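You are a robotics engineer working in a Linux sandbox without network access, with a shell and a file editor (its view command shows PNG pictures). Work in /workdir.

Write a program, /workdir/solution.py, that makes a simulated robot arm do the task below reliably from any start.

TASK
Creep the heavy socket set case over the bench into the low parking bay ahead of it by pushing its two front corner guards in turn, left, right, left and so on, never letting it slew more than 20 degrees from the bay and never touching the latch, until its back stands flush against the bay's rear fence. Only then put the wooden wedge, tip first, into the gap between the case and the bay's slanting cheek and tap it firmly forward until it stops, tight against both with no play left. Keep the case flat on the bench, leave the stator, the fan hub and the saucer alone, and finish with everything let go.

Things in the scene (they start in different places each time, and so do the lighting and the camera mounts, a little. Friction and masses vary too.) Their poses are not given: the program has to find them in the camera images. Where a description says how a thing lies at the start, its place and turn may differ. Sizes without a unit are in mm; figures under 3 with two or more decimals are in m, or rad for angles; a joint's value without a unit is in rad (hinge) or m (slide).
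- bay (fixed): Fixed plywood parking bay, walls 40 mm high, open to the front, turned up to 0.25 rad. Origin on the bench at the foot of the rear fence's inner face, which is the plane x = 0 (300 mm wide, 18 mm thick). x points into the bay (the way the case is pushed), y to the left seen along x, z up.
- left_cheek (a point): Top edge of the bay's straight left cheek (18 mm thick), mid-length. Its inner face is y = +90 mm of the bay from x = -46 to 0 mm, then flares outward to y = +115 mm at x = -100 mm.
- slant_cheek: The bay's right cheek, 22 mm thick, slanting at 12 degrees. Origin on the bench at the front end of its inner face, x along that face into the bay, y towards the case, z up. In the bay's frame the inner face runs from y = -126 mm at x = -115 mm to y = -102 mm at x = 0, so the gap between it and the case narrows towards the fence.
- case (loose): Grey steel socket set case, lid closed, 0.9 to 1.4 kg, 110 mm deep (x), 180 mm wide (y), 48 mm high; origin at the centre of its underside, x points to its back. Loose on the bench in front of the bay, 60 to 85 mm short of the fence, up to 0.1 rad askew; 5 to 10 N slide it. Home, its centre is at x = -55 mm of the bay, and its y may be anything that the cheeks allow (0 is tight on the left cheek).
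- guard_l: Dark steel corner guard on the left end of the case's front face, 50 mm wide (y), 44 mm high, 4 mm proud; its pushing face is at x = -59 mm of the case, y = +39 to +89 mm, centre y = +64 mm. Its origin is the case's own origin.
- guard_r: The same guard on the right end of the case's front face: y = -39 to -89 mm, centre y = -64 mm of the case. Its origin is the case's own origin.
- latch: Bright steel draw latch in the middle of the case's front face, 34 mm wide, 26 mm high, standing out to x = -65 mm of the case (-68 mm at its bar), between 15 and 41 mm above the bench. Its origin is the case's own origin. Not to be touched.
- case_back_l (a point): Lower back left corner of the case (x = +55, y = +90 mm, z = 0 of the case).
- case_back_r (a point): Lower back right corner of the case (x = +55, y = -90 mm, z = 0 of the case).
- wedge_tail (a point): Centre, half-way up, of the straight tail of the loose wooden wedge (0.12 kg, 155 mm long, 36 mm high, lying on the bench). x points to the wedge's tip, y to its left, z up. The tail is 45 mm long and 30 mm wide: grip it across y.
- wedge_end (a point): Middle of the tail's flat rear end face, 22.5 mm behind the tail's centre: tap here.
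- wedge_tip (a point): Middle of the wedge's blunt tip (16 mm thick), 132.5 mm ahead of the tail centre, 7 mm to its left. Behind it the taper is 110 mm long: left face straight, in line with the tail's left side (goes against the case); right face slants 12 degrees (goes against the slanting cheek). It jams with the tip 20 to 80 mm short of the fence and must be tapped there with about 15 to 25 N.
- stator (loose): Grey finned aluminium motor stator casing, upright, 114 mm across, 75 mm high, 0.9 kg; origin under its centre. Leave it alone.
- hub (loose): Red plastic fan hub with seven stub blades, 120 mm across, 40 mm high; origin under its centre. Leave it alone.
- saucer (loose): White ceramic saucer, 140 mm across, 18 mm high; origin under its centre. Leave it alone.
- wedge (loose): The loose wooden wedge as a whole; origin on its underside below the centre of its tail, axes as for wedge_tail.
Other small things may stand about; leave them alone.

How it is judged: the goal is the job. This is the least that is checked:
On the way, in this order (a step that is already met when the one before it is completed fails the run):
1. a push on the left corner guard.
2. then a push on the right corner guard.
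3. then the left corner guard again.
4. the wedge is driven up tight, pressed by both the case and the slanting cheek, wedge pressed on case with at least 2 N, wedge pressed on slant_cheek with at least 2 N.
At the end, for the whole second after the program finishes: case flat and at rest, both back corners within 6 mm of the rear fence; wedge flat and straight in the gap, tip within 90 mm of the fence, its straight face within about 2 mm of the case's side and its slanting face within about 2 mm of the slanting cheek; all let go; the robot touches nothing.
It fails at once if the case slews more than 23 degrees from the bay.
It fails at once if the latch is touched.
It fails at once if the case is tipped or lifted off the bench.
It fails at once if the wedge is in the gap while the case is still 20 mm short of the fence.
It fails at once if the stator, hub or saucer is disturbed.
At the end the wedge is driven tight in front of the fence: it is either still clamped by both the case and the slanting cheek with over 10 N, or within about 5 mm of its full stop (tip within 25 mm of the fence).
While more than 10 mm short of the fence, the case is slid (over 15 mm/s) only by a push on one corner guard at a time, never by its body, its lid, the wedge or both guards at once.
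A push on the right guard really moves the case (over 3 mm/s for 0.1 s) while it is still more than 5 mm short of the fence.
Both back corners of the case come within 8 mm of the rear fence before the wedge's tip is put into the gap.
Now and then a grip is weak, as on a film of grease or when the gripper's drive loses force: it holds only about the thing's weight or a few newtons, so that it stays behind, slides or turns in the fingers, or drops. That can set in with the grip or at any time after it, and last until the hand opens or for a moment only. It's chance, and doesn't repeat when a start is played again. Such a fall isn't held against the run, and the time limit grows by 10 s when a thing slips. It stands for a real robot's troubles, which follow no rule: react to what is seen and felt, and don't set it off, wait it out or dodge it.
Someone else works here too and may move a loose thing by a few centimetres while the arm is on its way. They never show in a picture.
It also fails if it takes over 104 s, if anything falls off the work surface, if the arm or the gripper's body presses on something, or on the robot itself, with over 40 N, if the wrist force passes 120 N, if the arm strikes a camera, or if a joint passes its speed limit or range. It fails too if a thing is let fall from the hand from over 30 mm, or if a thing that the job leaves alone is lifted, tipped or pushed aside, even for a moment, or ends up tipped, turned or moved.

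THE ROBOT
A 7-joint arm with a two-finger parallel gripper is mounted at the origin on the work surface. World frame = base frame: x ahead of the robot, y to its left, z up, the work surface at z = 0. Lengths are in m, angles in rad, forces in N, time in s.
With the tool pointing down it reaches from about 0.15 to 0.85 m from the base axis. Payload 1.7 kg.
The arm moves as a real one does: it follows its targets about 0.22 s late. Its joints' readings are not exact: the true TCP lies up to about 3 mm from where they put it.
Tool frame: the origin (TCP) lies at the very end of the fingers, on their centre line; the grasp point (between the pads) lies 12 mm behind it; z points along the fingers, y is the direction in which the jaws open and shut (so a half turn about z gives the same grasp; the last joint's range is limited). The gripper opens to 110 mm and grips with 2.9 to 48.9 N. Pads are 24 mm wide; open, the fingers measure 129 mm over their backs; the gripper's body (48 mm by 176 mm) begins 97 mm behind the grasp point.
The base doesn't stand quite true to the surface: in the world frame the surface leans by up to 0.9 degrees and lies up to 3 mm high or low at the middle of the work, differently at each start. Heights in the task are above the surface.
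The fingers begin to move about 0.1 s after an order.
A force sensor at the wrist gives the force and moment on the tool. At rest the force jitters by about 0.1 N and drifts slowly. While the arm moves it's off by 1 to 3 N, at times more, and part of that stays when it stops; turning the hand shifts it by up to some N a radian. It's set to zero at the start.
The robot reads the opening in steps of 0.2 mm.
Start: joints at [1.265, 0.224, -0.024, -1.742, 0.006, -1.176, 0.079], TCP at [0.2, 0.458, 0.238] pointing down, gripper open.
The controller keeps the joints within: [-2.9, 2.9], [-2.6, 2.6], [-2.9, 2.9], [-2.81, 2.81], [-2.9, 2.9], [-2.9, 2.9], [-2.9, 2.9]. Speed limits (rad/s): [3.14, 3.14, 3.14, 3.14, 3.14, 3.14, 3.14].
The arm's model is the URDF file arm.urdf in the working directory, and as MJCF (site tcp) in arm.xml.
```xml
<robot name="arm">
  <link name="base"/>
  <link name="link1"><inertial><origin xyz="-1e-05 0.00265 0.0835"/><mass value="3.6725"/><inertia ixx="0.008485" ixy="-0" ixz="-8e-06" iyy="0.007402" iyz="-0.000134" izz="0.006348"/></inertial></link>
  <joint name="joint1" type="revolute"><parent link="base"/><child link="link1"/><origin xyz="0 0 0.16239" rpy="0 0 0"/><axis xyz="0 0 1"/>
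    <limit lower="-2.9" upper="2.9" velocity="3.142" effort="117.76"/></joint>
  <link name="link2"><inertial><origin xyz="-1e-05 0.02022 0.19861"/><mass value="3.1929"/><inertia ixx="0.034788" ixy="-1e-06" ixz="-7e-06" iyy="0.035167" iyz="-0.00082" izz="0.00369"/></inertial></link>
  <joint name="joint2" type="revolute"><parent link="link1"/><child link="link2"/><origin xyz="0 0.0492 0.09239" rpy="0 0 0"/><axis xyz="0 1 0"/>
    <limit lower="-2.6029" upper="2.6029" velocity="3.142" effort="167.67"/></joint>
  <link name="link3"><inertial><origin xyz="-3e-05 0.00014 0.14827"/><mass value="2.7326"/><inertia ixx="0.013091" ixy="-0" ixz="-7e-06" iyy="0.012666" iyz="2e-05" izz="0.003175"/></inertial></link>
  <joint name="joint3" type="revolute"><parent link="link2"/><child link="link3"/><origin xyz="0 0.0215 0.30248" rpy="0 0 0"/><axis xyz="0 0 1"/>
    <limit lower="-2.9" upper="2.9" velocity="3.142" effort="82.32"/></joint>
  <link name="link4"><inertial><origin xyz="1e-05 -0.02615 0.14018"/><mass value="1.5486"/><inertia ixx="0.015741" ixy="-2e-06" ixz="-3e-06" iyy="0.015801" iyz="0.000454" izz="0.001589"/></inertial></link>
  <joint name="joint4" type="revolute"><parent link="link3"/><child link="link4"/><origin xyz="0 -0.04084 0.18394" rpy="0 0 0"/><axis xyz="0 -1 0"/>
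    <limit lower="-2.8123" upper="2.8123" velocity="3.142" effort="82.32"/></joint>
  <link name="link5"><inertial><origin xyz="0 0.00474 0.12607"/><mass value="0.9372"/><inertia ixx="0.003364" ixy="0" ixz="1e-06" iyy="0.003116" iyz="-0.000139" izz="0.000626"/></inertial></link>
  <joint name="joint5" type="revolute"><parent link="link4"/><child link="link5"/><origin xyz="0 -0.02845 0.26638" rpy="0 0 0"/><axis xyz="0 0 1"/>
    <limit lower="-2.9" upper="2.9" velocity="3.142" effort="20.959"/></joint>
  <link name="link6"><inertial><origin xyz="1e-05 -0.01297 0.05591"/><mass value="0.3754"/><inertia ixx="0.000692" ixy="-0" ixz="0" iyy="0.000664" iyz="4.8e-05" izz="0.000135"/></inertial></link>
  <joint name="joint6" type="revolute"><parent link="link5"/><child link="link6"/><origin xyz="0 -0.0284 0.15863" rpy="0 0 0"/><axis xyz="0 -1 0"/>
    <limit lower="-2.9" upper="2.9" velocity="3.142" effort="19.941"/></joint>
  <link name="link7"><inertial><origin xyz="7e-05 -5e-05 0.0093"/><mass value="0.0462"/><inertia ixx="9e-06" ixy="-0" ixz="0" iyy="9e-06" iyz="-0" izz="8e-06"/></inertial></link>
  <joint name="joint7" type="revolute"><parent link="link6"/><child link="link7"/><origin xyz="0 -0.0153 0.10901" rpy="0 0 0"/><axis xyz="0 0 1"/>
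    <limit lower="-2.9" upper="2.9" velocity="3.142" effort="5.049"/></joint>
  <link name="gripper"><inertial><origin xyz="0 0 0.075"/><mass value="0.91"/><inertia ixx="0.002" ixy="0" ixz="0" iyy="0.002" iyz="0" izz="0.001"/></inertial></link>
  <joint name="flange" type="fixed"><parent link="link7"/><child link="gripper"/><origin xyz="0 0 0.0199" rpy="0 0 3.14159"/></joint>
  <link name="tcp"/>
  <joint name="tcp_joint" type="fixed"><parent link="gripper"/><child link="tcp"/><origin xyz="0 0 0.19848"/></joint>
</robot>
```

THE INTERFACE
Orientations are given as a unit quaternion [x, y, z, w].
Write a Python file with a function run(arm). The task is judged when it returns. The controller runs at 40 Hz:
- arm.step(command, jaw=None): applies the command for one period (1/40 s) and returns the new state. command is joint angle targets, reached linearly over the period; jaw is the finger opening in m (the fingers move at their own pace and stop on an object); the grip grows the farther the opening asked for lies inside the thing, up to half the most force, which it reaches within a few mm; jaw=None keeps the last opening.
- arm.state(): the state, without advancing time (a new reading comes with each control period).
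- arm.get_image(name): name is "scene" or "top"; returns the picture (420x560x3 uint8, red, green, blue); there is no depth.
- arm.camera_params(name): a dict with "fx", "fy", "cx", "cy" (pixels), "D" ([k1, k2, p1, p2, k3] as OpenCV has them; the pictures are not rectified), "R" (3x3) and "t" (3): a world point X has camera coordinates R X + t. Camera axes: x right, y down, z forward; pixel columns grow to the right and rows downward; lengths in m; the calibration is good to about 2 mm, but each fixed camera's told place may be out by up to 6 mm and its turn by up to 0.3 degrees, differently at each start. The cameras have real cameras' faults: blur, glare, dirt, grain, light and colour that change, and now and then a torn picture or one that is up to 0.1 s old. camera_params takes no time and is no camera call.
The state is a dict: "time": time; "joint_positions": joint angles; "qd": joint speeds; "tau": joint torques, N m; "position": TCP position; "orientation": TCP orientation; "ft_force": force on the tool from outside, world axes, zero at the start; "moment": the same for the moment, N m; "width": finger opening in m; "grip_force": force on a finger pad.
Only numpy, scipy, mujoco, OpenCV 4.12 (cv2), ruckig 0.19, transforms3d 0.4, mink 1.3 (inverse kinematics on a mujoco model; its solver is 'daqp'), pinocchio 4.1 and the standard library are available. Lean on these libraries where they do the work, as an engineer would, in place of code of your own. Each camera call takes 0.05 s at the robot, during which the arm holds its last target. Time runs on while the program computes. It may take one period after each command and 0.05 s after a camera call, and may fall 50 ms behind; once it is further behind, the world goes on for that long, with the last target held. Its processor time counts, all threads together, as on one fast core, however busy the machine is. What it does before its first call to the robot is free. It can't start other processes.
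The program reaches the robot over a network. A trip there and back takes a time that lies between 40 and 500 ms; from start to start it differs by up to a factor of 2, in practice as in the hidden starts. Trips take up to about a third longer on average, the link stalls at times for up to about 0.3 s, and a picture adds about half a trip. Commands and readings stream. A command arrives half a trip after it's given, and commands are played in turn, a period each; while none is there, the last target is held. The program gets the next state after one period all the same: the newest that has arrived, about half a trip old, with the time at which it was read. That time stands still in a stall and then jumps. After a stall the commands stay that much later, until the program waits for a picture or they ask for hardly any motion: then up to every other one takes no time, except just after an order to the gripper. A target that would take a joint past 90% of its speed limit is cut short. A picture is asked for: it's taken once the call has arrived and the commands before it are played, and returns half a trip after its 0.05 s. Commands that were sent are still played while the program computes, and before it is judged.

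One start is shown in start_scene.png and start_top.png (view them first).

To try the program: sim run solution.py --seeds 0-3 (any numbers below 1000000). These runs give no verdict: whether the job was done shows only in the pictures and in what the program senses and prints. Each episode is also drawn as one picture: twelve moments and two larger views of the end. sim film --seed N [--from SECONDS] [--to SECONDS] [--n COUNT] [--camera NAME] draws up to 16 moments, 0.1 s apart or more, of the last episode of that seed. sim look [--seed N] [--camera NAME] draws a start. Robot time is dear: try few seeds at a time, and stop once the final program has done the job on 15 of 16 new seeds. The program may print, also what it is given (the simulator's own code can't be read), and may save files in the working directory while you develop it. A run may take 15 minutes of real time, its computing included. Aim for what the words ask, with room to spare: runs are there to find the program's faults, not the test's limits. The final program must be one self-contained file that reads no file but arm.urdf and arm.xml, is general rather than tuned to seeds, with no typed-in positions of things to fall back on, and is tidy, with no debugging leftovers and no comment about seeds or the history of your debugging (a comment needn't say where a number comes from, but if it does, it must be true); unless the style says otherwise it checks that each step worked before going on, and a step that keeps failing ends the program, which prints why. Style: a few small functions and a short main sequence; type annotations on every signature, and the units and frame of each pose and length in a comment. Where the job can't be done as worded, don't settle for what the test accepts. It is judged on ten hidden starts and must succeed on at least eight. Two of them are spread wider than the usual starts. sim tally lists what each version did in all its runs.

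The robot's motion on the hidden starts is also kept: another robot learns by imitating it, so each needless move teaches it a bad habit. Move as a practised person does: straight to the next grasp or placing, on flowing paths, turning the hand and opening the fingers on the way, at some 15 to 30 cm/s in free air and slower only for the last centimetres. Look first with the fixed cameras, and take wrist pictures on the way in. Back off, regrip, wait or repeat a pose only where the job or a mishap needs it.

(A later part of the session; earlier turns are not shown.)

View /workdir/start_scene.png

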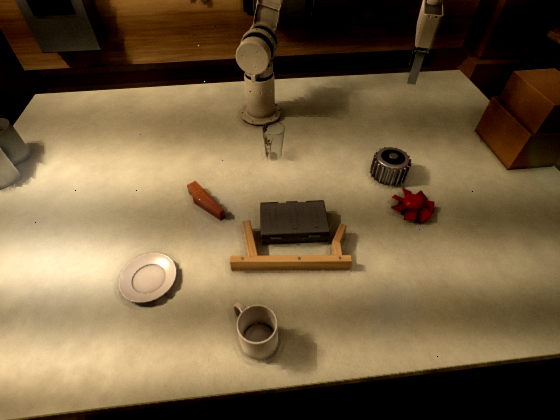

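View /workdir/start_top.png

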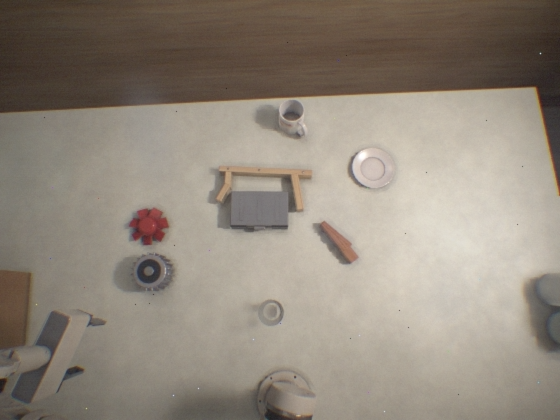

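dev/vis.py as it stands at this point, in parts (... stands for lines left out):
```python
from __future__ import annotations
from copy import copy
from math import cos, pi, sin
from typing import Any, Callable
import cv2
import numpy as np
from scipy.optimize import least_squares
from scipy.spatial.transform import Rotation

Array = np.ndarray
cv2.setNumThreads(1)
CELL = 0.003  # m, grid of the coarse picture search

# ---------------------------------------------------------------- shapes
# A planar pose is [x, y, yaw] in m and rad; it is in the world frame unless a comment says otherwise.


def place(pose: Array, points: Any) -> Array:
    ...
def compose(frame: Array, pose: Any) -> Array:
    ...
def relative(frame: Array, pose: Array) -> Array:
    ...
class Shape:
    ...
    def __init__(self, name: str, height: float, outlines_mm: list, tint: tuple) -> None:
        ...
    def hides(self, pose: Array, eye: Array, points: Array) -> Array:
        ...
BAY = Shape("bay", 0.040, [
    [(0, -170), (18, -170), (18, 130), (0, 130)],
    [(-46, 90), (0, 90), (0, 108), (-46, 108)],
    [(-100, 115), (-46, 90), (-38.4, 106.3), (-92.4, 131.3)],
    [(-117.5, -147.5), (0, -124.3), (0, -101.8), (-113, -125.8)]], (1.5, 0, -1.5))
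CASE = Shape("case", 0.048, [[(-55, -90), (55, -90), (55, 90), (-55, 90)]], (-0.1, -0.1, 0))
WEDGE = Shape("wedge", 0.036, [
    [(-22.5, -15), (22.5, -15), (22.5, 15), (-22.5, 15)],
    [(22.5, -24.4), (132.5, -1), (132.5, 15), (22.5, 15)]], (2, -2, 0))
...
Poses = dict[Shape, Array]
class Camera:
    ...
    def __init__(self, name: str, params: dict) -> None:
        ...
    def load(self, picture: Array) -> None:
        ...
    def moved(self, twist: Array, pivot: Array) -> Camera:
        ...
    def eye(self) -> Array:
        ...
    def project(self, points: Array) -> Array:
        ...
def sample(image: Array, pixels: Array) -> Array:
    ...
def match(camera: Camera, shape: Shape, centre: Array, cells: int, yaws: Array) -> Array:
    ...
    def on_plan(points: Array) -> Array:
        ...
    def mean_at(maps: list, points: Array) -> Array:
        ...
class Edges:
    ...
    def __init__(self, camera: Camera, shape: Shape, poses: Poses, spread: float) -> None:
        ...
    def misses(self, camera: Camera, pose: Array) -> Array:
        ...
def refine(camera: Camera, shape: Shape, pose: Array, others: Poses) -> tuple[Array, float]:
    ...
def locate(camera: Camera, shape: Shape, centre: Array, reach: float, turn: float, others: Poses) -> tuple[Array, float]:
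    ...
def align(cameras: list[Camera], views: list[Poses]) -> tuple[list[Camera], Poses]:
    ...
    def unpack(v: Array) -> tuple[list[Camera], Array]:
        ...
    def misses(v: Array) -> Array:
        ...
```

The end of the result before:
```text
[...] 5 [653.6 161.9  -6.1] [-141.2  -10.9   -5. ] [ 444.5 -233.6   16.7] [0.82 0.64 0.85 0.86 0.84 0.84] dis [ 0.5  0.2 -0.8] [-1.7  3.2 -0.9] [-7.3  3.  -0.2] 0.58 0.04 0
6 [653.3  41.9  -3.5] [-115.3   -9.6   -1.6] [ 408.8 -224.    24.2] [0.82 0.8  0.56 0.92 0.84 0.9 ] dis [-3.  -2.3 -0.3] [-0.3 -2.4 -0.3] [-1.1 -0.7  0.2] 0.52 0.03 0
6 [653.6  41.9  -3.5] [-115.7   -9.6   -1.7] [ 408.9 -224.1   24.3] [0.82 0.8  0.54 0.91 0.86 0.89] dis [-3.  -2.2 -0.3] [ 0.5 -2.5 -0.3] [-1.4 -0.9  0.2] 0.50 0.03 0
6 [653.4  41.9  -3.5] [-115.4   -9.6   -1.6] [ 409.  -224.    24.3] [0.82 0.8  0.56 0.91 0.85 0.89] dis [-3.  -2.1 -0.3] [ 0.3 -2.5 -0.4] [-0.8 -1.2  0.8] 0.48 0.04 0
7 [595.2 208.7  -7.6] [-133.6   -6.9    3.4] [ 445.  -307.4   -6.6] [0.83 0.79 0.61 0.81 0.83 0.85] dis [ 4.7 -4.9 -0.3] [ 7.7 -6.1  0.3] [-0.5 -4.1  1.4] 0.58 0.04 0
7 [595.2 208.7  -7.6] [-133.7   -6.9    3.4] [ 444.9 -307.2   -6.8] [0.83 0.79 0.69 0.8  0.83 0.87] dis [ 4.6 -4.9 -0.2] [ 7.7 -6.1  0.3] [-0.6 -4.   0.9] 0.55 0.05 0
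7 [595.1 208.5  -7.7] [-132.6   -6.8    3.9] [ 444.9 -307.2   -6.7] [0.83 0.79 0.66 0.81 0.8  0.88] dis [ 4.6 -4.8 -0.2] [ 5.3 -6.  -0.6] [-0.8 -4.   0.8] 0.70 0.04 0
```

```bash
cd /workdir; cat > dev/ctl.py <<'E'


class Failure(Exception):
    """A step could not be done; the message says why."""


def survey(arm: Any) -> tuple[Camera, Poses]:
    """Find the bay, the wedge and the case with both cameras; returns the corrected scene camera too."""
    cameras = [Camera(name, arm.camera_params(name)) for name in ("top", "scene")]
    for _ in range(TRIES):
        views, shares = [], []
        for camera in cameras:
            camera.load(arm.get_image(camera.name))
            views.append({})
            for shape, turn in ((BAY, 0.5), (WEDGE, 1.3)):
                area = (views[0][shape], 0.03, 0.1) if camera.name == "scene" else (WORKSPACE, 0.42, turn)
                views[-1][shape], share = locate(camera, shape, *area, views[-1])
                shares.append(share)
        if min(shares) > 0.45:
            (_, scene), poses = align(cameras, views)
            poses[CASE], share = locate(scene, CASE, compose(poses[BAY], [-0.13, 0, 0]), 0.06, 0.3, poses)
            if share > SURE:
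                return scene, poses
    raise Failure("the bay, the case and the wedge could not all be found")


class World:
    """What is known of the things' poses, kept up to date with the scene camera."""

    def __init__(self, arm: Any) -> None:
        self.arm = arm
        self.camera, self.poses = survey(arm)

    def in_bay(self, shape: Shape) -> Array:
        """A thing's pose in the bay frame."""
        return relative(self.poses[BAY], self.poses[shape])

    def look(self, shape: Shape, expected: Array, lift: float = 0.0, reach: float = 0.06, turn: float = 0.4) -> Array:
        """A thing's pose (bay frame) in a new picture, near `expected` (bay frame) and `lift` (m) over the bench."""
        for _ in range(TRIES):
            self.camera.load(self.arm.get_image("scene"))
            view = self.camera.moved(np.array([0, 0, 0, 0, 0, lift]), np.zeros(3))
            pose, share = locate(view, shape, compose(self.poses[BAY], expected), reach, turn, self.poses)
            still = Edges(self.camera, BAY, self.poses, 0.8).share
            print(f"  look {shape.name} t={self.arm.state()['time']:.1f}", np.round(relative(self.poses[BAY], pose) * [1e3, 1e3, 57.3], 1), 'exp', np.round(np.array(expected) * [1e3, 1e3, 57.3], 1), round(share, 2), round(still, 2))  #DBG
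            if share > SURE and still > SURE:  # the fixed bay must fit too, or the picture is torn
                self.poses[shape] = pose
                return self.in_bay(shape)
        raise Failure(f"the {shape.name} is not to be seen")


# ---------------------------------------------------------------- moving
# A hand pose is the TCP's [x, y, yaw, z] in the bay frame (m, rad), fingers down, jaws moving across the yaw.


class Hand:
    """Moves the gripper in the bay frame."""

    def __init__(self, arm: Any, model: mujoco.MjModel, bay: Array) -> None:
        self.arm, self.bay, self.state = arm, bay.copy(), arm.state()
        self.joints = mink.Configuration(model, self.state["joint_positions"])
        self.tcp = mink.FrameTask("tcp", "site", position_cost=1.0, orientation_cost=0.5)
        self.posture = mink.PostureTask(model, cost=[0, 0, 0.01, 0, 0.01, 0, 0])
        self.posture.set_target_from_configuration(self.joints)
        self.limits = [mink.ConfigurationLimit(model)]
        self.target = self.pose()
        self.zero = np.zeros(3)

    def pose(self) -> Array:
        """The hand pose last reported."""
        x, y, z = self.state["position"]
        axes = Rotation.from_quat(self.state["orientation"]).as_matrix()
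        return np.r_[relative(self.bay, np.array([x, y, np.arctan2(axes[1, 0], axes[0, 0])])), z]

    def force(self) -> Array:
        """The force on the hand (N, bay axes) since the last tare."""
        return place(np.array([0, 0, -self.bay[2]]), self.state["ft_force"] - self.zero)

    def tare(self) -> None:
        self.zero = self.state["ft_force"]

    def shift_frame(self, offset: Any) -> None:
        """Move the bay frame by `offset` ([x, y] in m, bay axes), where the arm's readings put it."""
        self.bay[:2] = place(self.bay, offset)
        self.target[:2] -= offset

    def step(self, target: Array, jaw: float | None = None) -> None:
        """Command a hand pose, and an opening (m), for one period."""
        x, y, yaw = compose(self.bay, target[:3])
        turn = mink.SO3.from_rpy_radians(pi, 0, yaw)
        self.tcp.set_target(mink.SE3.from_rotation_and_translation(turn, np.array([x, y, target[3]])))
        for _ in range(2):
            speeds = mink.solve_ik(self.joints, [self.tcp, self.posture], PERIOD, "daqp", 1e-6, limits=self.limits)
            self.joints.integrate_inplace(speeds, PERIOD)
        self.target, self.state = np.array(target), self.arm.step(self.joints.q, jaw)

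    def move(self, *legs: tuple[Any, float], jaw: float | None = None, until: Callable[[], bool] = lambda: False) -> bool:
        """Flow through (hand pose, mean speed in m/s) legs, blending one into the next; True if `until` stopped it."""
        corners = np.array([self.target] + [pose for pose, _ in legs])
        spans = np.diff(corners, axis=0)
        lengths = np.maximum(np.linalg.norm(spans[:, [0, 1, 3]], axis=1), 0.2 * abs(spans[:, 2]))
        times = np.maximum(lengths / [speed for _, speed in legs], np.maximum(2.0 * np.sqrt(lengths), 0.15))
        starts = np.r_[0, np.cumsum(times[:-1] - 0.5 * np.minimum(times[:-1], times[1:]))]
        for now in np.arange(PERIOD, starts[-1] + times[-1] + PERIOD, PERIOD):
            s = ((now - starts) / times).clip(0, 1)
            self.step(corners[0] + (10 * s ** 3 - 15 * s ** 4 + 6 * s ** 5) @ spans, jaw)
            if until():
                return True
        return False

    def hold(self, seconds: float, jaw: float | None = None, until: Callable[[], bool] = lambda: False) -> bool:
        """Stay for up to `seconds`; True if `until` ended it."""
        for _ in range(round(seconds / PERIOD)):
            self.step(self.target, jaw)
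            if until():
                return True
        return False

    def feel(self, direction: Array, travel: float, speed: float, force: float) -> bool:
        """Creep along a hand pose `direction` by up to `travel` (m) at `speed` (m/s); True once `force` (N) resists."""
        def resisted() -> bool:
            return -self.force() @ direction[[0, 1, 3]] > force

        for _ in range(round(travel / speed / PERIOD)):
            self.step(self.target + direction * speed * PERIOD)
            if resisted():
                return True
        return self.hold(0.5, until=resisted)


# ---------------------------------------------------------------- the job
# All poses and lengths from here on are in the bay frame; side is +1 for left and -1 for right.


def fence_gaps(case: Array) -> Array:
    """How far (m) the case's left and right back corners are short of the fence."""
    return -place(case, [[0.055, 0.090], [0.055, -0.090]])[:, 0]


def at_guard(case: Array, side: int, clearance: float = 0.0) -> Array:
    """The hand pose with the shut fingers `clearance` (m) short of a guard's face."""
    x, y = place(case, [GUARD_X - clearance, side * PUSH_Y])
    return np.array([x - PAD - FINGER * abs(sin(case[2])), y, 0, PUSH_Z])


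def plan_stroke(case: Array, side: int, count: int) -> tuple[Array, bool]:
    """The next push's travel as a hand pose step, and whether it ends at the fence; `count` pushes are done."""
    near, far = fence_gaps(case)[::side]
    room = min(near / (1 + TURN_RATE * (0.090 - PUSH_Y)), far / (1 - TURN_RATE * (0.090 + PUSH_Y)))
    length = np.clip(side * (case[2] - SLEW[side]) / TURN_RATE, 0.018, 0.032)
    if count < 2:
        length = min(length, 0.6 * room)
    seats = count >= 2 and length > room - 0.006
    length = max(room, 0) if seats else length
    drift = LANE_Y - place(case, [GUARD_X, 0])[1]
    return np.array([length, np.clip(drift, -0.3 * length, 0.3 * length), 0, 0]), seats


def creep_case(hand: Hand, world: World) -> None:
    """Push the guards in turn until both back corners stand against the fence."""
    over = at_guard(world.in_bay(CASE), 1, STANDOFF)
    hand.move((over + UP * 0.11, FAST), (over + UP * 0.05, FAST), jaw=0.0)
    case, side = world.look(CASE, world.in_bay(CASE)), 1
    legs = [(at_guard(case, side, STANDOFF) + UP * 0.05, FAST)]
    for count in range(16):
        stroke, seats = plan_stroke(case, side, count)
        end = at_guard(case, side) + stroke
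        print('stroke', side, np.round(stroke * 1e3, 1), seats, np.round(fence_gaps(case) * 1e3, 1))  #DBG
        hand.tare()
        stopped = hand.move(*legs, (at_guard(case, side, STANDOFF), FAST), (end - AHEAD * 0.002 * seats, PUSH),
                            until=lambda: -hand.force()[0] > 20)
        if seats and not stopped:
            stopped = hand.feel(AHEAD, 0.007, 0.003, 16)
        end = hand.target
        hand.move((end - AHEAD * STANDOFF, FAST))
        case, legs = world.look(CASE, case + [0.8 * stroke[0], 0, -side * TURN_RATE * stroke[0]]), []
        print('   off', np.round((end - at_guard(case, side)) * 1e3, 1), stopped)  #DBG
        if not stopped:
            hand.shift_frame([(end - at_guard(case, side))[0], 0])
        if stopped and fence_gaps(case).max() < 0.003:
            return
        side = -side
    raise Failure("the case does not go home against the fence")


def at_wedge(wedge: Array, x: float, z: float) -> Array:
    """The hand pose in line with the wedge, `x` (m) ahead of its tail's centre and `z` (m) up."""
    return np.r_[compose(wedge, [x, 0, 0]), z]


def place_wedge(hand: Hand, world: World) -> None:
    wedge = world.in_bay(WEDGE)
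    hand.move((hand.target + UP * 0.07, FAST), (at_wedge(wedge, GRIP_X, 0.07), FAST), jaw=OPEN)
    wedge = world.look(WEDGE, wedge)
    hand.move((at_wedge(wedge, GRIP_X, 0.06), FAST), (at_wedge(wedge, GRIP_X, GRIP_Z), SLOW))
    hand.hold(0.1)
    hand.hold(1.5, jaw=0.0, until=lambda: hand.state["grip_force"] > 10)
    print('grip', hand.state['width'], hand.state['grip_force'])  #DBG
    case = world.in_bay(CASE)
    lane = case[1] - 0.090 - 0.015 - 0.004
    stage = np.array([-0.262, lane, 0])
    via = np.array([stage[0] - 0.005, max(wedge[1], -0.19), 0])
    hand.move((hand.target + UP * LIFT, SLOW), (at_wedge(via, GRIP_X, GRIP_Z + LIFT), 0.18),
              (at_wedge(stage, GRIP_X, GRIP_Z + LIFT), SLOW))
    hand.hold(0.2)
    seen = world.look(WEDGE, stage, LIFT)
    stop = -(0.016 - (case[1] - 0.090 + 0.1018)) / 0.2126 - 0.1325
    goal = np.array([stop - 0.025, case[1] - 0.105 - 0.0025, 0])
    grip = relative(seen, hand.target[:3])
    print('in hand', np.round(grip * [1e3, 1e3, 57.3], 1), goal)  #DBG
    hand.tare()
    hand.move((np.r_[compose(np.array([seen[0], lane, 0]), grip), GRIP_Z + LIFT], SLOW),
              (np.r_[compose(goal, grip), GRIP_Z + 0.003], SLOW), until=lambda: np.linalg.norm(hand.force()) > 12)
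    hand.feel(-UP, 0.006, 0.006, 3)
    hand.hold(0.3, jaw=0.045)
    hand.move((hand.target - AHEAD * 0.045, FAST))
    hand.hold(0.2, jaw=0.0)
    wedge = world.look(WEDGE, goal)
    hand.tare()
    y = hand.target[1]
    hand.move(([stop - 0.0225 - PAD - 0.004, y, 0, PUSH_Z], PUSH), until=lambda: -hand.force()[0] > 20)
    for _ in range(2):
        hand.feel(AHEAD, 0.06, 0.005, 22)
        hand.move((hand.target - AHEAD * 0.008, FAST))
        world.look(WEDGE, wedge + [0.03, 0, 0])
    world.look(CASE, case)
    hand.move((hand.target - AHEAD * 0.01 + UP * 0.06, FAST))


def run(arm: Any) -> None:
    model = mujoco.MjModel.from_xml_path("arm.xml")
    try:
        world = World(arm)
        hand = Hand(arm, model, world.poses[BAY])
        creep_case(hand, world)
        place_wedge(hand, world)
    except Failure as failure:
        print(f"Stopped: {failure}.")
E
cat > dev/const.py <<'E'
PERIOD = 0.025
TRIES = 4
SURE = 0.6
WORKSPACE = np.array([0.55, 0, 0])
AHEAD, UP = np.array([1.0, 0, 0, 0]), np.array([0, 0, 0, 1.0])
FAST, SLOW, PUSH = 0.25, 0.10, 0.045
PAD, FINGER = 0.012, 0.0095
GUARD_X, PUSH_Y, PUSH_Z, STANDOFF = -0.059, 0.062, 0.016, 0.022
TURN_RATE = 3.4
SLEW = {1: -0.10, -1: 0.035}
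LANE_Y = -0.004
OPEN, GRIP_X, GRIP_Z, LIFT = 0.066, -0.003, 0.013, 0.010
E
cat > dev/rec.py <<'E'


_run = run
def run(arm):
    import pickle
    class P:
        def __init__(s): s.log=[]; s.img=[]
        def step(s,c,jaw=None):
            st=arm.step(c,jaw); s.log.append((np.array(c),jaw,st)); return st
        def state(s): return arm.state()
        def camera_params(s,n): return arm.camera_params(n)
        def get_image(s,n):
            im=arm.get_image(n); s.img.append((n,arm.state()['time'],im,len(s.log))); return im
    p=P()
    try: _run(p)
    finally:
        cam={n:arm.camera_params(n) for n in('top','scene')}
        key='%.5f'%abs(cam['top']['t'][0]); print('key',key)
        pickle.dump(dict(log=p.log,img=p.img,cam=cam),open('/workdir/data/r_%s.pkl'%key,'wb'))
E
cat > dev/build.sh <<'E'
cd /workdir; python - <<'P'
v=open('dev/vis.py').read().replace('import numpy as np','import mink\nimport mujoco\nimport numpy as np').replace('CELL = 0.003',open('dev/const.py').read()+'CELL = 0.003')
open('dev/trial.py','w').write(v+open('dev/ctl.py').read()+open('dev/rec.py').read())
P
E
sh dev/build.sh; time sim run dev/trial.py --seeds 0
```

```text
seed 0: ran (67.93 s, 1.02 s of it while the program computed)
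  peaks (forces smoothed over 0.04 s; joint_speed as a share of its limit): {'wrist_N': 98.97, 'joint_speed': 0.34}
  printed:
      look case t=3.8 [-120.7   -5.6    3.2] exp [-121.3   -5.6    2.5] 0.77 0.84
    stroke 1 [32.   4.9  0.   0. ] False [70.8 60.8]
      look case t=5.9 [-103.2  -13.4   -8.5] exp [-95.1  -5.6  -3.1] 0.74 0.85
       off [2.1 1.2 0.  0. ] False
    stroke -1 [32.   0.6  0.   0. ] False [35.4 62.1]
      look case t=8.0 [-81.5  -4.6   1.7] exp [-77.6 -13.4  -2.3] 0.82 0.87
       off [-1.2  3.   0.   0. ] False
    stroke 1 [26.6  2.4  0.   0. ] True [29.2 23.8]
      look case t=12.1 [-66.3 -10.6  -6.9] exp [-60.2  -4.6  -3.5] 0.77 0.84
       off [ 6.8 -0.1  0.   0. ] True
    stroke -1 [ 1.7 -0.5  0.   0. ] True [ 0.8 22.5]
      look case t=16.4 [-62.3 -12.5  -3.3] exp [-64.9 -10.6  -6.6] 0.76 0.88
       off [-1.5  5.5  0.   0. ] False
    stroke 1 [2.  0.6 0.  0. ] True [ 2.2 12.5]
      look case t=20.8 [-61.   -7.2  -2.6] exp [-60.6 -12.5  -3.7] 0.79 0.85
       off [ 6.3 -4.   0.   0. ] False
    stroke -1 [3.9 0.5 0.  0. ] True [ 1.9 10.1]
      look case t=25.2 [-57.   -6.2   0.6] exp [-57.8  -7.2  -1.9] 0.8 0.88
       off [1.2 2.8 0.  0. ] False
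    stroke 1 [2.3 0.7 0.  0. ] True [2.9 1.1]
      look case t=29.5 [-56.2  -7.   -0. ] exp [-55.2  -6.2   0.1] 0.79 0.85
       off [5.7 0.9 0.  0. ] False
    stroke -1 [1.1 0.3 0.  0. ] True [1.2 1.2]
      look case t=33.9 [-56.5  -6.2   0.4] exp [-55.3  -7.    0.2] 0.8 0.88
       off [6. 0. 0. 0.] False
    stroke 1 [1.7 0.5 0.  0. ] True [2.1 0.8]
      look case t=38.3 [-89.1  10.1 -25.1] exp [-55.1  -6.2   0.1] 0.78 0.84
       off [ 10.9 -35.5   0.    0. ] False
    stroke -1 [ 2.3 -0.7  0.   0. ] True [ 1.1 77.5]
      look case t=42.6 [-75.9  -1.1  -9.8] exp [-87.3  10.1 -24.7] 0.8 0.87
       off [-19.3  30.5   0.    0. ] False
    stroke 1 [ 5.9 -1.8  0.   0. ] True [ 6.4 37.1]
      look case t=44.5 [-72.4  -2.2 -11.7] exp [-71.3  -1.1 -10.9] 0.8 0.84
       off [-0.9 -2.2  0.   0. ] True
    stroke -1 [ 0.6 -0.2  0.   0. ] True [ 0.3 36.7]
      look case t=48.8 [-63.3   0.1  -5.3] exp [-71.9  -2.2 -11.6] 0.85 0.89
       off [-10.5   5.1   0.    0. ] False
    stroke 1 [ 0.2 -0.1  0.   0. ] True [ 0.2 16.8]
      look case t=53.1 [-63.3  -0.   -4.4] exp [-63.1   0.1  -5.3] 0.8 0.83
       off [6.1 0.9 0.  0. ] False
    stroke -1 [ 3.3 -1.   0.   0. ] True [ 1.6 15.4]
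      look case t=57.5 [-55.5   0.6  -0.8] exp [-60.7  -0.   -3.7] 0.85 0.88
       off [-3.9  2.3  0.   0. ] False
    stroke 1 [ 0. -0.  0.  0.] True [-0.6  1.7]
      look case t=62.0 [-56.5   0.5   0. ] exp [-55.5   0.6  -0.8] 0.81 0.83
       off [6.7 0.9 0.  0. ] False
    stroke -1 [ 1.3 -0.4  0.   0. ] True [1.6 1.4]
      look case t=66.3 [-56.6   0.7  -0. ] exp [-55.5   0.5   0.3] 0.82 0.87
       off [ 6.5 -0.6  0.   0. ] False
    Stopped: the case does not go home against the fence.
    key 0.01248
seed 0 drawn, picture: /workdir/pics/film_9_0.png
1 run

real	1m37.575s
user	0m0.036s
sys	0m0.024s
```

```bash
cd /workdir; python -c "import matplotlib; print(matplotlib.__version__)"; cat > dev/plot.py <<'E'
import sys,pickle,numpy as np,mujoco,cv2
d=pickle.load(open(f'data/r_{sys.argv[1]}.pkl','rb')); a,b=float(sys.argv[2]),float(sys.argv[3]); st=int(sys.argv[4]) if len(sys.argv)>4 else 4
m=mujoco.MjModel.from_xml_path('arm.xml'); D=mujoco.MjData(m)
np.set_printoptions(suppress=True,linewidth=200,formatter={'float':lambda x:'%7.1f'%x})
for c,j,s in d['log'][::st]:
    if a<=s['time']<=b:
        D.qpos[:]=c; mujoco.mj_kinematics(m,D)
        print('%.2f'%s['time'],D.site_xpos[0]*1e3,s['position']*1e3,s['ft_force'],'%.1f %.1f'%(s['width']*1e3,s['grip_force']))
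E
python dev/plot.py 0.01248 3.5 13 4; echo; python dev/plot.py 0.01248 30 39 6
```

View /workdir/pics/film_9_0.png

```text
3.80 [  446.0    26.7    66.0] [  445.6    26.6    72.6] [    0.8    -1.1    -0.0] 0.5 0.0
3.90 [  445.5    25.9    65.4] [  446.1    26.7    69.1] [    0.6    -1.0    -0.7] 0.5 0.0
4.00 [  445.5    25.9    55.4] [  446.4    26.8    67.7] [   -0.1    -0.3    -0.0] 0.5 0.0
4.10 [  445.5    25.9    35.5] [  446.3    26.8    67.1] [    0.4    -0.5     0.0] 0.5 0.0
4.21 [  446.0    25.8    19.6] [  446.3    26.4    65.8] [    0.9    -0.5     0.8] 0.5 0.0
4.31 [  448.2    25.5    16.0] [  446.8    26.2    59.6] [    0.7    -0.5     0.2] 0.5 0.0
4.41 [  452.3    25.0    16.0] [  446.5    26.1    46.2] [   -0.7     0.7     0.3] 0.5 0.0
4.51 [  458.5    24.2    16.0] [  445.8    25.9    31.4] [    0.9    -0.5    -1.1] 0.5 0.0
4.61 [  466.1    23.2    16.0] [  446.3    25.5    22.2] [    0.9    -0.2    -0.3] 0.5 0.0
4.71 [  474.4    22.1    16.0] [  448.5    25.0    18.1] [   -0.3    -1.1     0.1] 0.5 0.0
4.80 [  482.5    21.0    16.0] [  454.0    24.6    17.1] [   -0.4    -1.1    -0.8] 0.5 0.0
4.91 [  489.5    20.1    16.0] [  461.8    23.8    16.8] [    1.0    -0.8     0.1] 0.5 0.0
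5.01 [  494.8    19.4    16.0] [  468.8    23.0    16.5] [   -1.6     0.2     1.3] 0.5 1.1
5.10 [  498.0    19.0    16.0] [  475.5    22.4    16.2] [   -3.0     1.2     0.9] 0.5 1.3
5.20 [  499.2    18.8    16.0] [  483.3    21.5    16.1] [   -1.5    -0.6     1.4] 0.5 1.1
5.30 [  499.4    18.8    16.0] [  489.7    20.5    16.1] [   -0.7     0.3     1.7] 0.5 1.1
5.40 [  494.8    19.9    16.0] [  494.2    19.9    16.0] [   -1.8     1.3     1.4] 0.5 1.1
5.50 [  482.3    23.1    16.0] [  496.9    19.5    16.0] [   -1.8     0.3     2.4] 0.5 1.2
5.60 [  478.0    24.1    16.0] [  498.1    19.3    16.0] [   -1.3     0.4     2.2] 0.5 1.1
5.98 [  476.9    21.5    16.0] [  480.4    23.3    15.9] [    0.8    -0.5     0.3] 0.5 0.0
6.08 [  471.2     7.7    16.0] [  479.4    24.0    16.1] [    0.6    -0.1    -0.3] 0.5 0.0
6.19 [  460.8   -17.5    16.0] [  478.7    24.0    16.0] [    0.7    -0.8    -0.3] 0.5 0.0
6.28 [  448.4   -47.4    16.0] [  477.7    22.7    16.0] [    0.1     0.1    -0.3] 0.5 0.0
6.39 [  438.8   -72.7    16.0] [  473.2    12.2    15.9] [    0.7     0.2    -0.4] 0.5 0.0
6.49 [  435.7   -87.0    16.0] [  465.8    -6.2    15.9] [   -1.1     0.2    -1.7] 0.5 0.0
6.58 [  439.3   -90.9    16.0] [  456.9   -28.5    15.9] [   -1.1    -1.8    -0.6] 0.5 0.0
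6.69 [  445.7   -92.9    16.0] [  446.5   -55.2    16.0] [    3.3    -1.0     0.8] 0.5 0.0
6.78 [  453.3   -95.2    16.0] [  440.8   -72.4    16.1] [   -0.6    -2.2    -0.6] 0.5 0.0
6.88 [  461.3   -97.6    16.0] [  439.4   -83.3    16.2] [    0.5    -0.7     1.2] 0.5 0.0
6.99 [  468.9   -99.9    16.0] [  443.4   -89.3    16.6] [    0.3    -0.9     0.3] 0.5 0.0
7.09 [  475.2  -101.7    16.0] [  449.9   -92.7    16.5] [   -0.2    -0.1     0.6] 0.5 0.0
7.19 [  479.7  -103.1    16.0] [  455.6   -95.5    16.1] [   -2.6    -0.7     2.9] 0.5 1.3
7.28 [  482.1  -103.8    16.0] [  462.7   -98.0    15.9] [   -1.6    -1.2     0.9] 0.5 1.1
7.38 [  482.8  -104.0    16.0] [  469.9  -100.3    15.9] [   -1.7    -0.7     1.1] 0.5 1.0
7.48 [  482.1  -103.9    16.0] [  475.2  -102.1    15.9] [   -1.3    -0.6     0.3] 0.5 1.0
7.58 [  472.0  -101.3    16.0] [  478.7  -103.1    15.8] [   -1.2    -0.5     0.0] 0.5 1.0
7.68 [  462.2   -98.9    16.0] [  481.0  -103.7    15.9] [   -1.8    -0.7    -0.0] 0.5 1.0
8.07 [  461.6   -98.4    16.0] [  464.6   -99.7    16.0] [    0.4     0.2    -0.2] 0.5 0.0
8.18 [  463.3   -90.4    16.0] [  463.2   -99.1    16.2] [    0.4    -0.2     0.0] 0.5 0.0
8.26 [  467.9   -69.2    16.0] [  462.6   -98.8    16.1] [    0.8    -0.8     0.0] 0.5 0.0
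8.37 [  474.4   -39.0    16.0] [  462.2   -97.9    16.0] [    0.2    -1.8     0.0] 0.5 0.0
8.47 [  481.3    -9.1    16.0] [  463.3   -91.9    15.9] [   -0.5    -2.1     0.4] 0.5 0.0
8.57 [  487.8    10.9    16.0] [  466.1   -77.2    16.0] [    0.5    -2.1    -1.7] 0.5 0.0
8.67 [  493.9    17.3    16.0] [  470.9   -56.3    16.3] [    0.5    -2.6    -1.6] 0.5 0.0
8.76 [  500.6    16.4    16.0] [  476.8   -32.3    16.5] [    3.3     0.2     0.1] 0.5 0.0
8.87 [  508.6    15.0    16.0] [  483.6    -7.3    16.6] [   -0.5     0.2    -1.6] 0.5 0.0
8.96 [  516.8    13.5    16.0] [  489.0     6.1    16.6] [   -0.3    -1.3    -0.2] 0.5 0.0
9.07 [  524.0    12.2    16.0] [  496.1    12.9    16.4] [   -0.1    -1.0     0.4] 0.5 0.0
9.18 [  529.2    11.2    16.0] [  503.3    14.2    16.2] [    0.3    -0.5    -0.1] 0.5 0.0
9.27 [  532.1    10.7    16.0] [  509.5    14.3    16.0] [   -2.3     0.8     2.6] 0.5 1.5
9.36 [  532.9    10.6    16.0] [  516.6    13.6    15.9] [   -0.8     1.4     1.4] 0.5 1.1
9.45 [  533.1    10.5    16.0] [  522.9    12.5    15.9] [   -1.3     0.8     2.0] 0.5 1.1
9.57 [  533.3    10.4    16.0] [  528.6    11.4    15.8] [   -0.9     0.5     1.1] 0.5 1.0
9.68 [  533.6    10.4    16.0] [  530.3    11.3    15.8] [   -3.4     3.4     4.0] 0.5 2.6
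9.78 [  533.9    10.3    16.0] [  531.2    11.6    15.8] [   -3.4     4.1     2.7] 0.5 2.6
9.88 [  534.2    10.2    16.0] [  531.8    11.8    15.9] [   -3.6     4.5     2.9] 0.5 2.8
9.96 [  534.5    10.2    16.0] [  531.9    11.8    15.8] [   -4.5     4.6     4.0] 0.5 3.2
10.07 [  534.8    10.1    16.0] [  531.9    11.8    15.8] [   -5.4     4.9     4.9] 0.5 3.7
10.17 [  535.1    10.0    16.0] [  531.9    11.8    15.8] [   -6.1     5.3     5.5] 0.5 4.1
10.28 [  535.4     9.9    16.0] [  531.9    11.8    15.8] [   -6.7     5.2     6.2] 0.5 4.4
10.38 [  535.7     9.9    16.0] [  531.9    11.8    15.8] [   -7.4     5.5     7.1] 0.5 4.8
10.47 [  536.0     9.8    16.0] [  531.9    11.8    15.8] [   -8.0     5.8     7.8] 0.5 5.2
10.57 [  536.3     9.7    16.0] [  531.9    11.8    15.8] [   -8.8     5.9     8.3] 0.5 5.5
10.67 [  536.5     9.6    16.0] [  531.9    11.8    15.8] [   -9.3     6.2     9.3] 0.5 5.9
10.77 [  536.8     9.6    16.0] [  531.9    11.8    15.8] [  -10.2     6.5    10.0] 0.5 6.3
10.87 [  537.1     9.5    16.0] [  531.9    11.8    15.8] [  -10.9     6.7    10.6] 0.5 6.6
10.97 [  537.4     9.4    16.0] [  531.9    11.8    15.8] [  -11.6     7.0    11.3] 0.5 7.0
11.07 [  537.7     9.4    16.0] [  532.0    11.8    15.8] [  -12.4     7.2    11.9] 0.5 7.4
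11.17 [  538.0     9.3    16.0] [  531.9    11.8    15.8] [  -13.2     7.4    12.6] 0.5 7.8
11.27 [  538.3     9.2    16.0] [  532.0    11.8    15.8] [  -13.7     7.6    13.3] 0.5 8.1
11.36 [  538.6     9.1    16.0] [  532.0    11.8    15.8] [  -14.5     7.7    13.9] 0.5 8.5
11.47 [  538.9     9.1    16.0] [  532.0    11.8    15.8] [  -15.3     8.0    14.5] 0.5 8.9
11.56 [  536.7     9.6    16.0] [  532.0    11.8    15.8] [  -15.9     8.2    15.5] 0.5 9.2
11.68 [  524.8    12.6    16.0] [  532.0    11.8    15.8] [  -16.7     8.3    16.3] 0.5 9.7
11.77 [  517.7    14.3    16.0] [  532.0    11.8    15.8] [  -17.2     8.6    16.9] 0.5 10.0
12.17 [  517.1    13.2    16.0] [  521.0    12.9    15.6] [    0.3    -0.8    -0.7] 0.5 0.0
12.26 [  512.4     2.8    16.0] [  519.4    13.5    15.8] [    0.4     0.1    -0.1] 0.5 0.0
12.37 [  502.3   -19.8    16.0] [  518.6    14.0    15.9] [    0.4    -0.1    -0.2] 0.5 0.0
12.47 [  489.3   -49.0    16.0] [  517.8    13.7    15.9] [    0.3     0.8     0.1] 0.5 0.0
12.56 [  477.2   -75.9    16.0] [  515.4     9.1    15.9] [    1.0     2.0    -0.0] 0.5 0.0
12.67 [  471.7   -93.3    16.0] [  508.4    -6.5    15.9] [   -0.4    -0.4    -0.6] 0.5 0.0
12.78 [  475.9  -100.6    16.0] [  497.7   -31.2    15.9] [    0.7     0.2    -1.3] 0.5 0.0
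12.88 [  483.3  -103.7    16.0] [  486.7   -56.5    16.0] [   -0.5    -0.6     0.0] 0.5 0.0
12.97 [  487.4  -105.4    16.0] [  478.4   -77.6    16.1] [    1.1    -2.3     1.0] 0.5 0.0

30.05 [  499.7   -92.3    16.0] [  523.0     0.9    15.9] [    1.2     0.3    -0.4] 0.5 0.0
30.15 [  501.0  -111.6    16.0] [  518.7   -17.1    15.9] [   -0.9     0.0     0.7] 0.5 0.0
30.35 [  512.2  -114.8    16.0] [  506.3   -69.0    16.0] [    0.9    -1.2    -1.9] 0.5 0.0
30.50 [  515.6  -115.6    16.0] [  500.4   -92.9    16.0] [    0.5    -0.4    -0.4] 0.5 0.0
30.66 [  516.0  -115.7    16.0] [  500.6  -105.1    16.4] [   -0.5    -0.9     0.2] 0.5 0.0
30.81 [  516.5  -115.8    16.0] [  504.7  -109.9    16.1] [  -12.9     8.9    13.7] 0.5 7.6
30.95 [  516.9  -115.9    16.0] [  504.4  -110.3    15.5] [  -22.2    12.9    24.7] 0.5 12.7
31.11 [  517.3  -116.0    16.0] [  504.3  -110.2    15.5] [  -25.9    14.3    27.1] 0.5 14.9
31.25 [  517.8  -116.2    16.0] [  504.2  -110.2    15.6] [  -27.2    15.0    28.5] 0.5 15.8
31.41 [  518.2  -116.3    16.0] [  504.2  -110.2    15.6] [  -28.6    15.4    30.1] 0.5 16.5
31.55 [  518.7  -116.4    16.0] [  504.2  -110.2    15.6] [  -29.6    15.7    31.2] 0.5 17.0
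31.70 [  519.1  -116.5    16.0] [  504.2  -110.2    15.6] [  -30.7    16.1    32.2] 0.5 17.6
31.82 [  519.5  -116.6    16.0] [  504.2  -110.2    15.6] [  -31.4    16.4    33.3] 0.5 18.1
32.01 [  520.0  -116.7    16.0] [  504.1  -110.2    15.6] [  -32.9    16.9    34.7] 0.5 18.8
32.14 [  520.4  -116.8    16.0] [  504.1  -110.2    15.6] [  -33.8    17.1    35.7] 0.5 19.3
32.29 [  520.8  -116.9    16.0] [  504.1  -110.2    15.6] [  -34.5    17.3    36.5] 0.5 19.8
32.46 [  521.3  -117.0    16.0] [  504.1  -110.2    15.6] [  -35.7    17.8    37.9] 0.5 20.4
32.60 [  521.7  -117.1    16.0] [  504.1  -110.2    15.6] [  -36.7    17.9    38.9] 0.5 21.0
32.75 [  522.1  -117.2    16.0] [  504.0  -110.2    15.6] [  -37.6    18.3    40.1] 0.5 21.5
32.91 [  522.4  -117.3    16.0] [  504.0  -110.2    15.6] [  -38.9    18.7    41.2] 0.5 22.2
33.04 [  522.4  -117.3    16.0] [  504.0  -110.2    15.6] [  -39.8    19.0    42.2] 0.5 22.7
33.21 [  522.4  -117.3    16.0] [  504.0  -110.2    15.7] [  -40.8    19.5    43.5] 0.5 23.3
33.36 [  522.3  -117.3    16.0] [  504.0  -110.2    15.7] [  -41.5    19.6    44.2] 0.5 23.7
33.50 [  508.2  -113.8    16.0] [  504.0  -110.2    15.7] [  -41.6    19.7    44.4] 0.5 23.8
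33.96 [  501.0  -111.9    16.0] [  504.3  -111.2    15.5] [   -0.4     0.1     0.3] 0.5 0.5
34.10 [  504.0   -99.7    16.0] [  503.3  -111.4    15.8] [    0.6    -0.6     0.4] 0.5 0.0
34.25 [  513.4   -60.4    16.0] [  501.8  -111.7    15.8] [    0.3    -1.1     0.1] 0.5 0.0
34.41 [  524.2   -15.4    16.0] [  503.2  -103.9    15.9] [   -0.2    -2.3     0.0] 0.5 0.0
34.54 [  534.2     6.0    16.0] [  508.9   -79.5    16.3] [   -4.1   -15.2    -0.8] 0.5 12.3
34.70 [  546.1     4.9    16.0] [  500.1   -58.1    16.6] [  -43.4   -43.2    34.9] 0.5 28.4
34.86 [  551.1     3.8    16.0] [  491.2   -42.0    17.1] [  -65.8   -46.2    57.2] 0.5 39.7
35.00 [  551.5     3.7    16.0] [  485.7   -30.4    17.9] [  -63.2   -40.0    47.6] 0.5 40.7
35.16 [  551.9     3.6    16.0] [  484.3   -28.4    18.3] [  -62.1   -39.9    45.2] 0.5 40.5
35.30 [  552.4     3.5    16.0] [  484.1   -28.4    18.5] [  -63.3   -39.4    44.7] 0.5 40.6
35.45 [  552.8     3.4    16.0] [  484.1   -28.4    18.5] [  -63.1   -39.6    43.6] 0.5 40.5
35.60 [  553.2     3.3    16.0] [  484.0   -28.4    18.6] [  -63.1   -39.6    43.1] 0.5 40.5
35.76 [  553.7     3.2    16.0] [  484.0   -28.4    18.6] [  -62.9   -39.5    42.7] 0.5 40.5
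35.91 [  554.1     3.1    16.0] [  483.9   -28.4    18.6] [  -63.2   -39.7    42.5] 0.5 40.5
36.06 [  554.6     3.0    16.0] [  483.9   -28.4    18.7] [  -63.1   -39.6    42.5] 0.5 40.4
36.21 [  555.0     2.9    16.0] [  483.9   -28.4    18.7] [  -63.2   -39.9    42.0] 0.5 40.5
36.36 [  555.4     2.8    16.0] [  483.8   -28.4    18.7] [  -63.3   -39.7    41.6] 0.5 40.4
36.50 [  555.9     2.6    16.0] [  483.8   -28.4    18.7] [  -63.1   -39.6    41.3] 0.5 40.4
36.65 [  556.3     2.5    16.0] [  483.8   -28.4    18.8] [  -63.3   -39.5    41.0] 0.5 40.4
36.80 [  556.7     2.4    16.0] [  483.7   -28.4    18.8] [  -63.3   -39.2    40.9] 0.5 40.4
36.95 [  557.2     2.3    16.0] [  483.7   -28.4    18.8] [  -63.1   -38.8    40.7] 0.5 40.4
37.10 [  557.6     2.2    16.0] [  483.7   -28.4    18.8] [  -63.2   -38.8    40.4] 0.5 40.3
37.25 [  557.9     2.1    16.0] [  483.6   -28.4    18.9] [  -63.3   -38.6    40.2] 0.5 40.3
37.40 [  557.9     2.1    16.0] [  483.6   -28.4    18.9] [  -63.2   -38.5    39.9] 0.5 40.3
37.56 [  557.9     2.1    16.0] [  483.6   -28.4    18.9] [  -63.2   -38.4    39.7] 0.5 40.3
37.70 [  557.9     2.1    16.0] [  483.5   -28.4    18.9] [  -63.3   -38.5    39.6] 0.5 40.3
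37.85 [  547.0     4.9    16.0] [  483.5   -28.4    18.9] [  -63.3   -38.4    39.7] 0.5 40.3
38.00 [  536.5     7.4    16.0] [  483.5   -28.4    18.9] [  -63.2   -38.4    39.7] 0.5 40.3
38.44 [  529.2     1.5    16.0] [  484.2   -26.3    17.9] [  -57.8   -47.8    47.2] 0.5 42.8
38.60 [  501.9   -20.9    16.0] [  484.3   -26.2    17.8] [  -57.7   -47.7    47.5] 0.5 42.7
38.73 [  478.0   -43.0    16.0] [  484.6   -26.3    17.5] [  -56.9   -34.8    54.0] 0.5 42.5
38.90 [  481.1   -54.2    16.0] [  485.9   -26.8    16.7] [  -43.8    -5.2    50.4] 0.5 36.3
Traceback (most recent call last):
  File "<string>", line 1, in <module>
    import matplotlib; print(matplotlib.__version__)
    ^^^^^^^^^^^^^^^^^
ModuleNotFoundError: No module named 'matplotlib'
```

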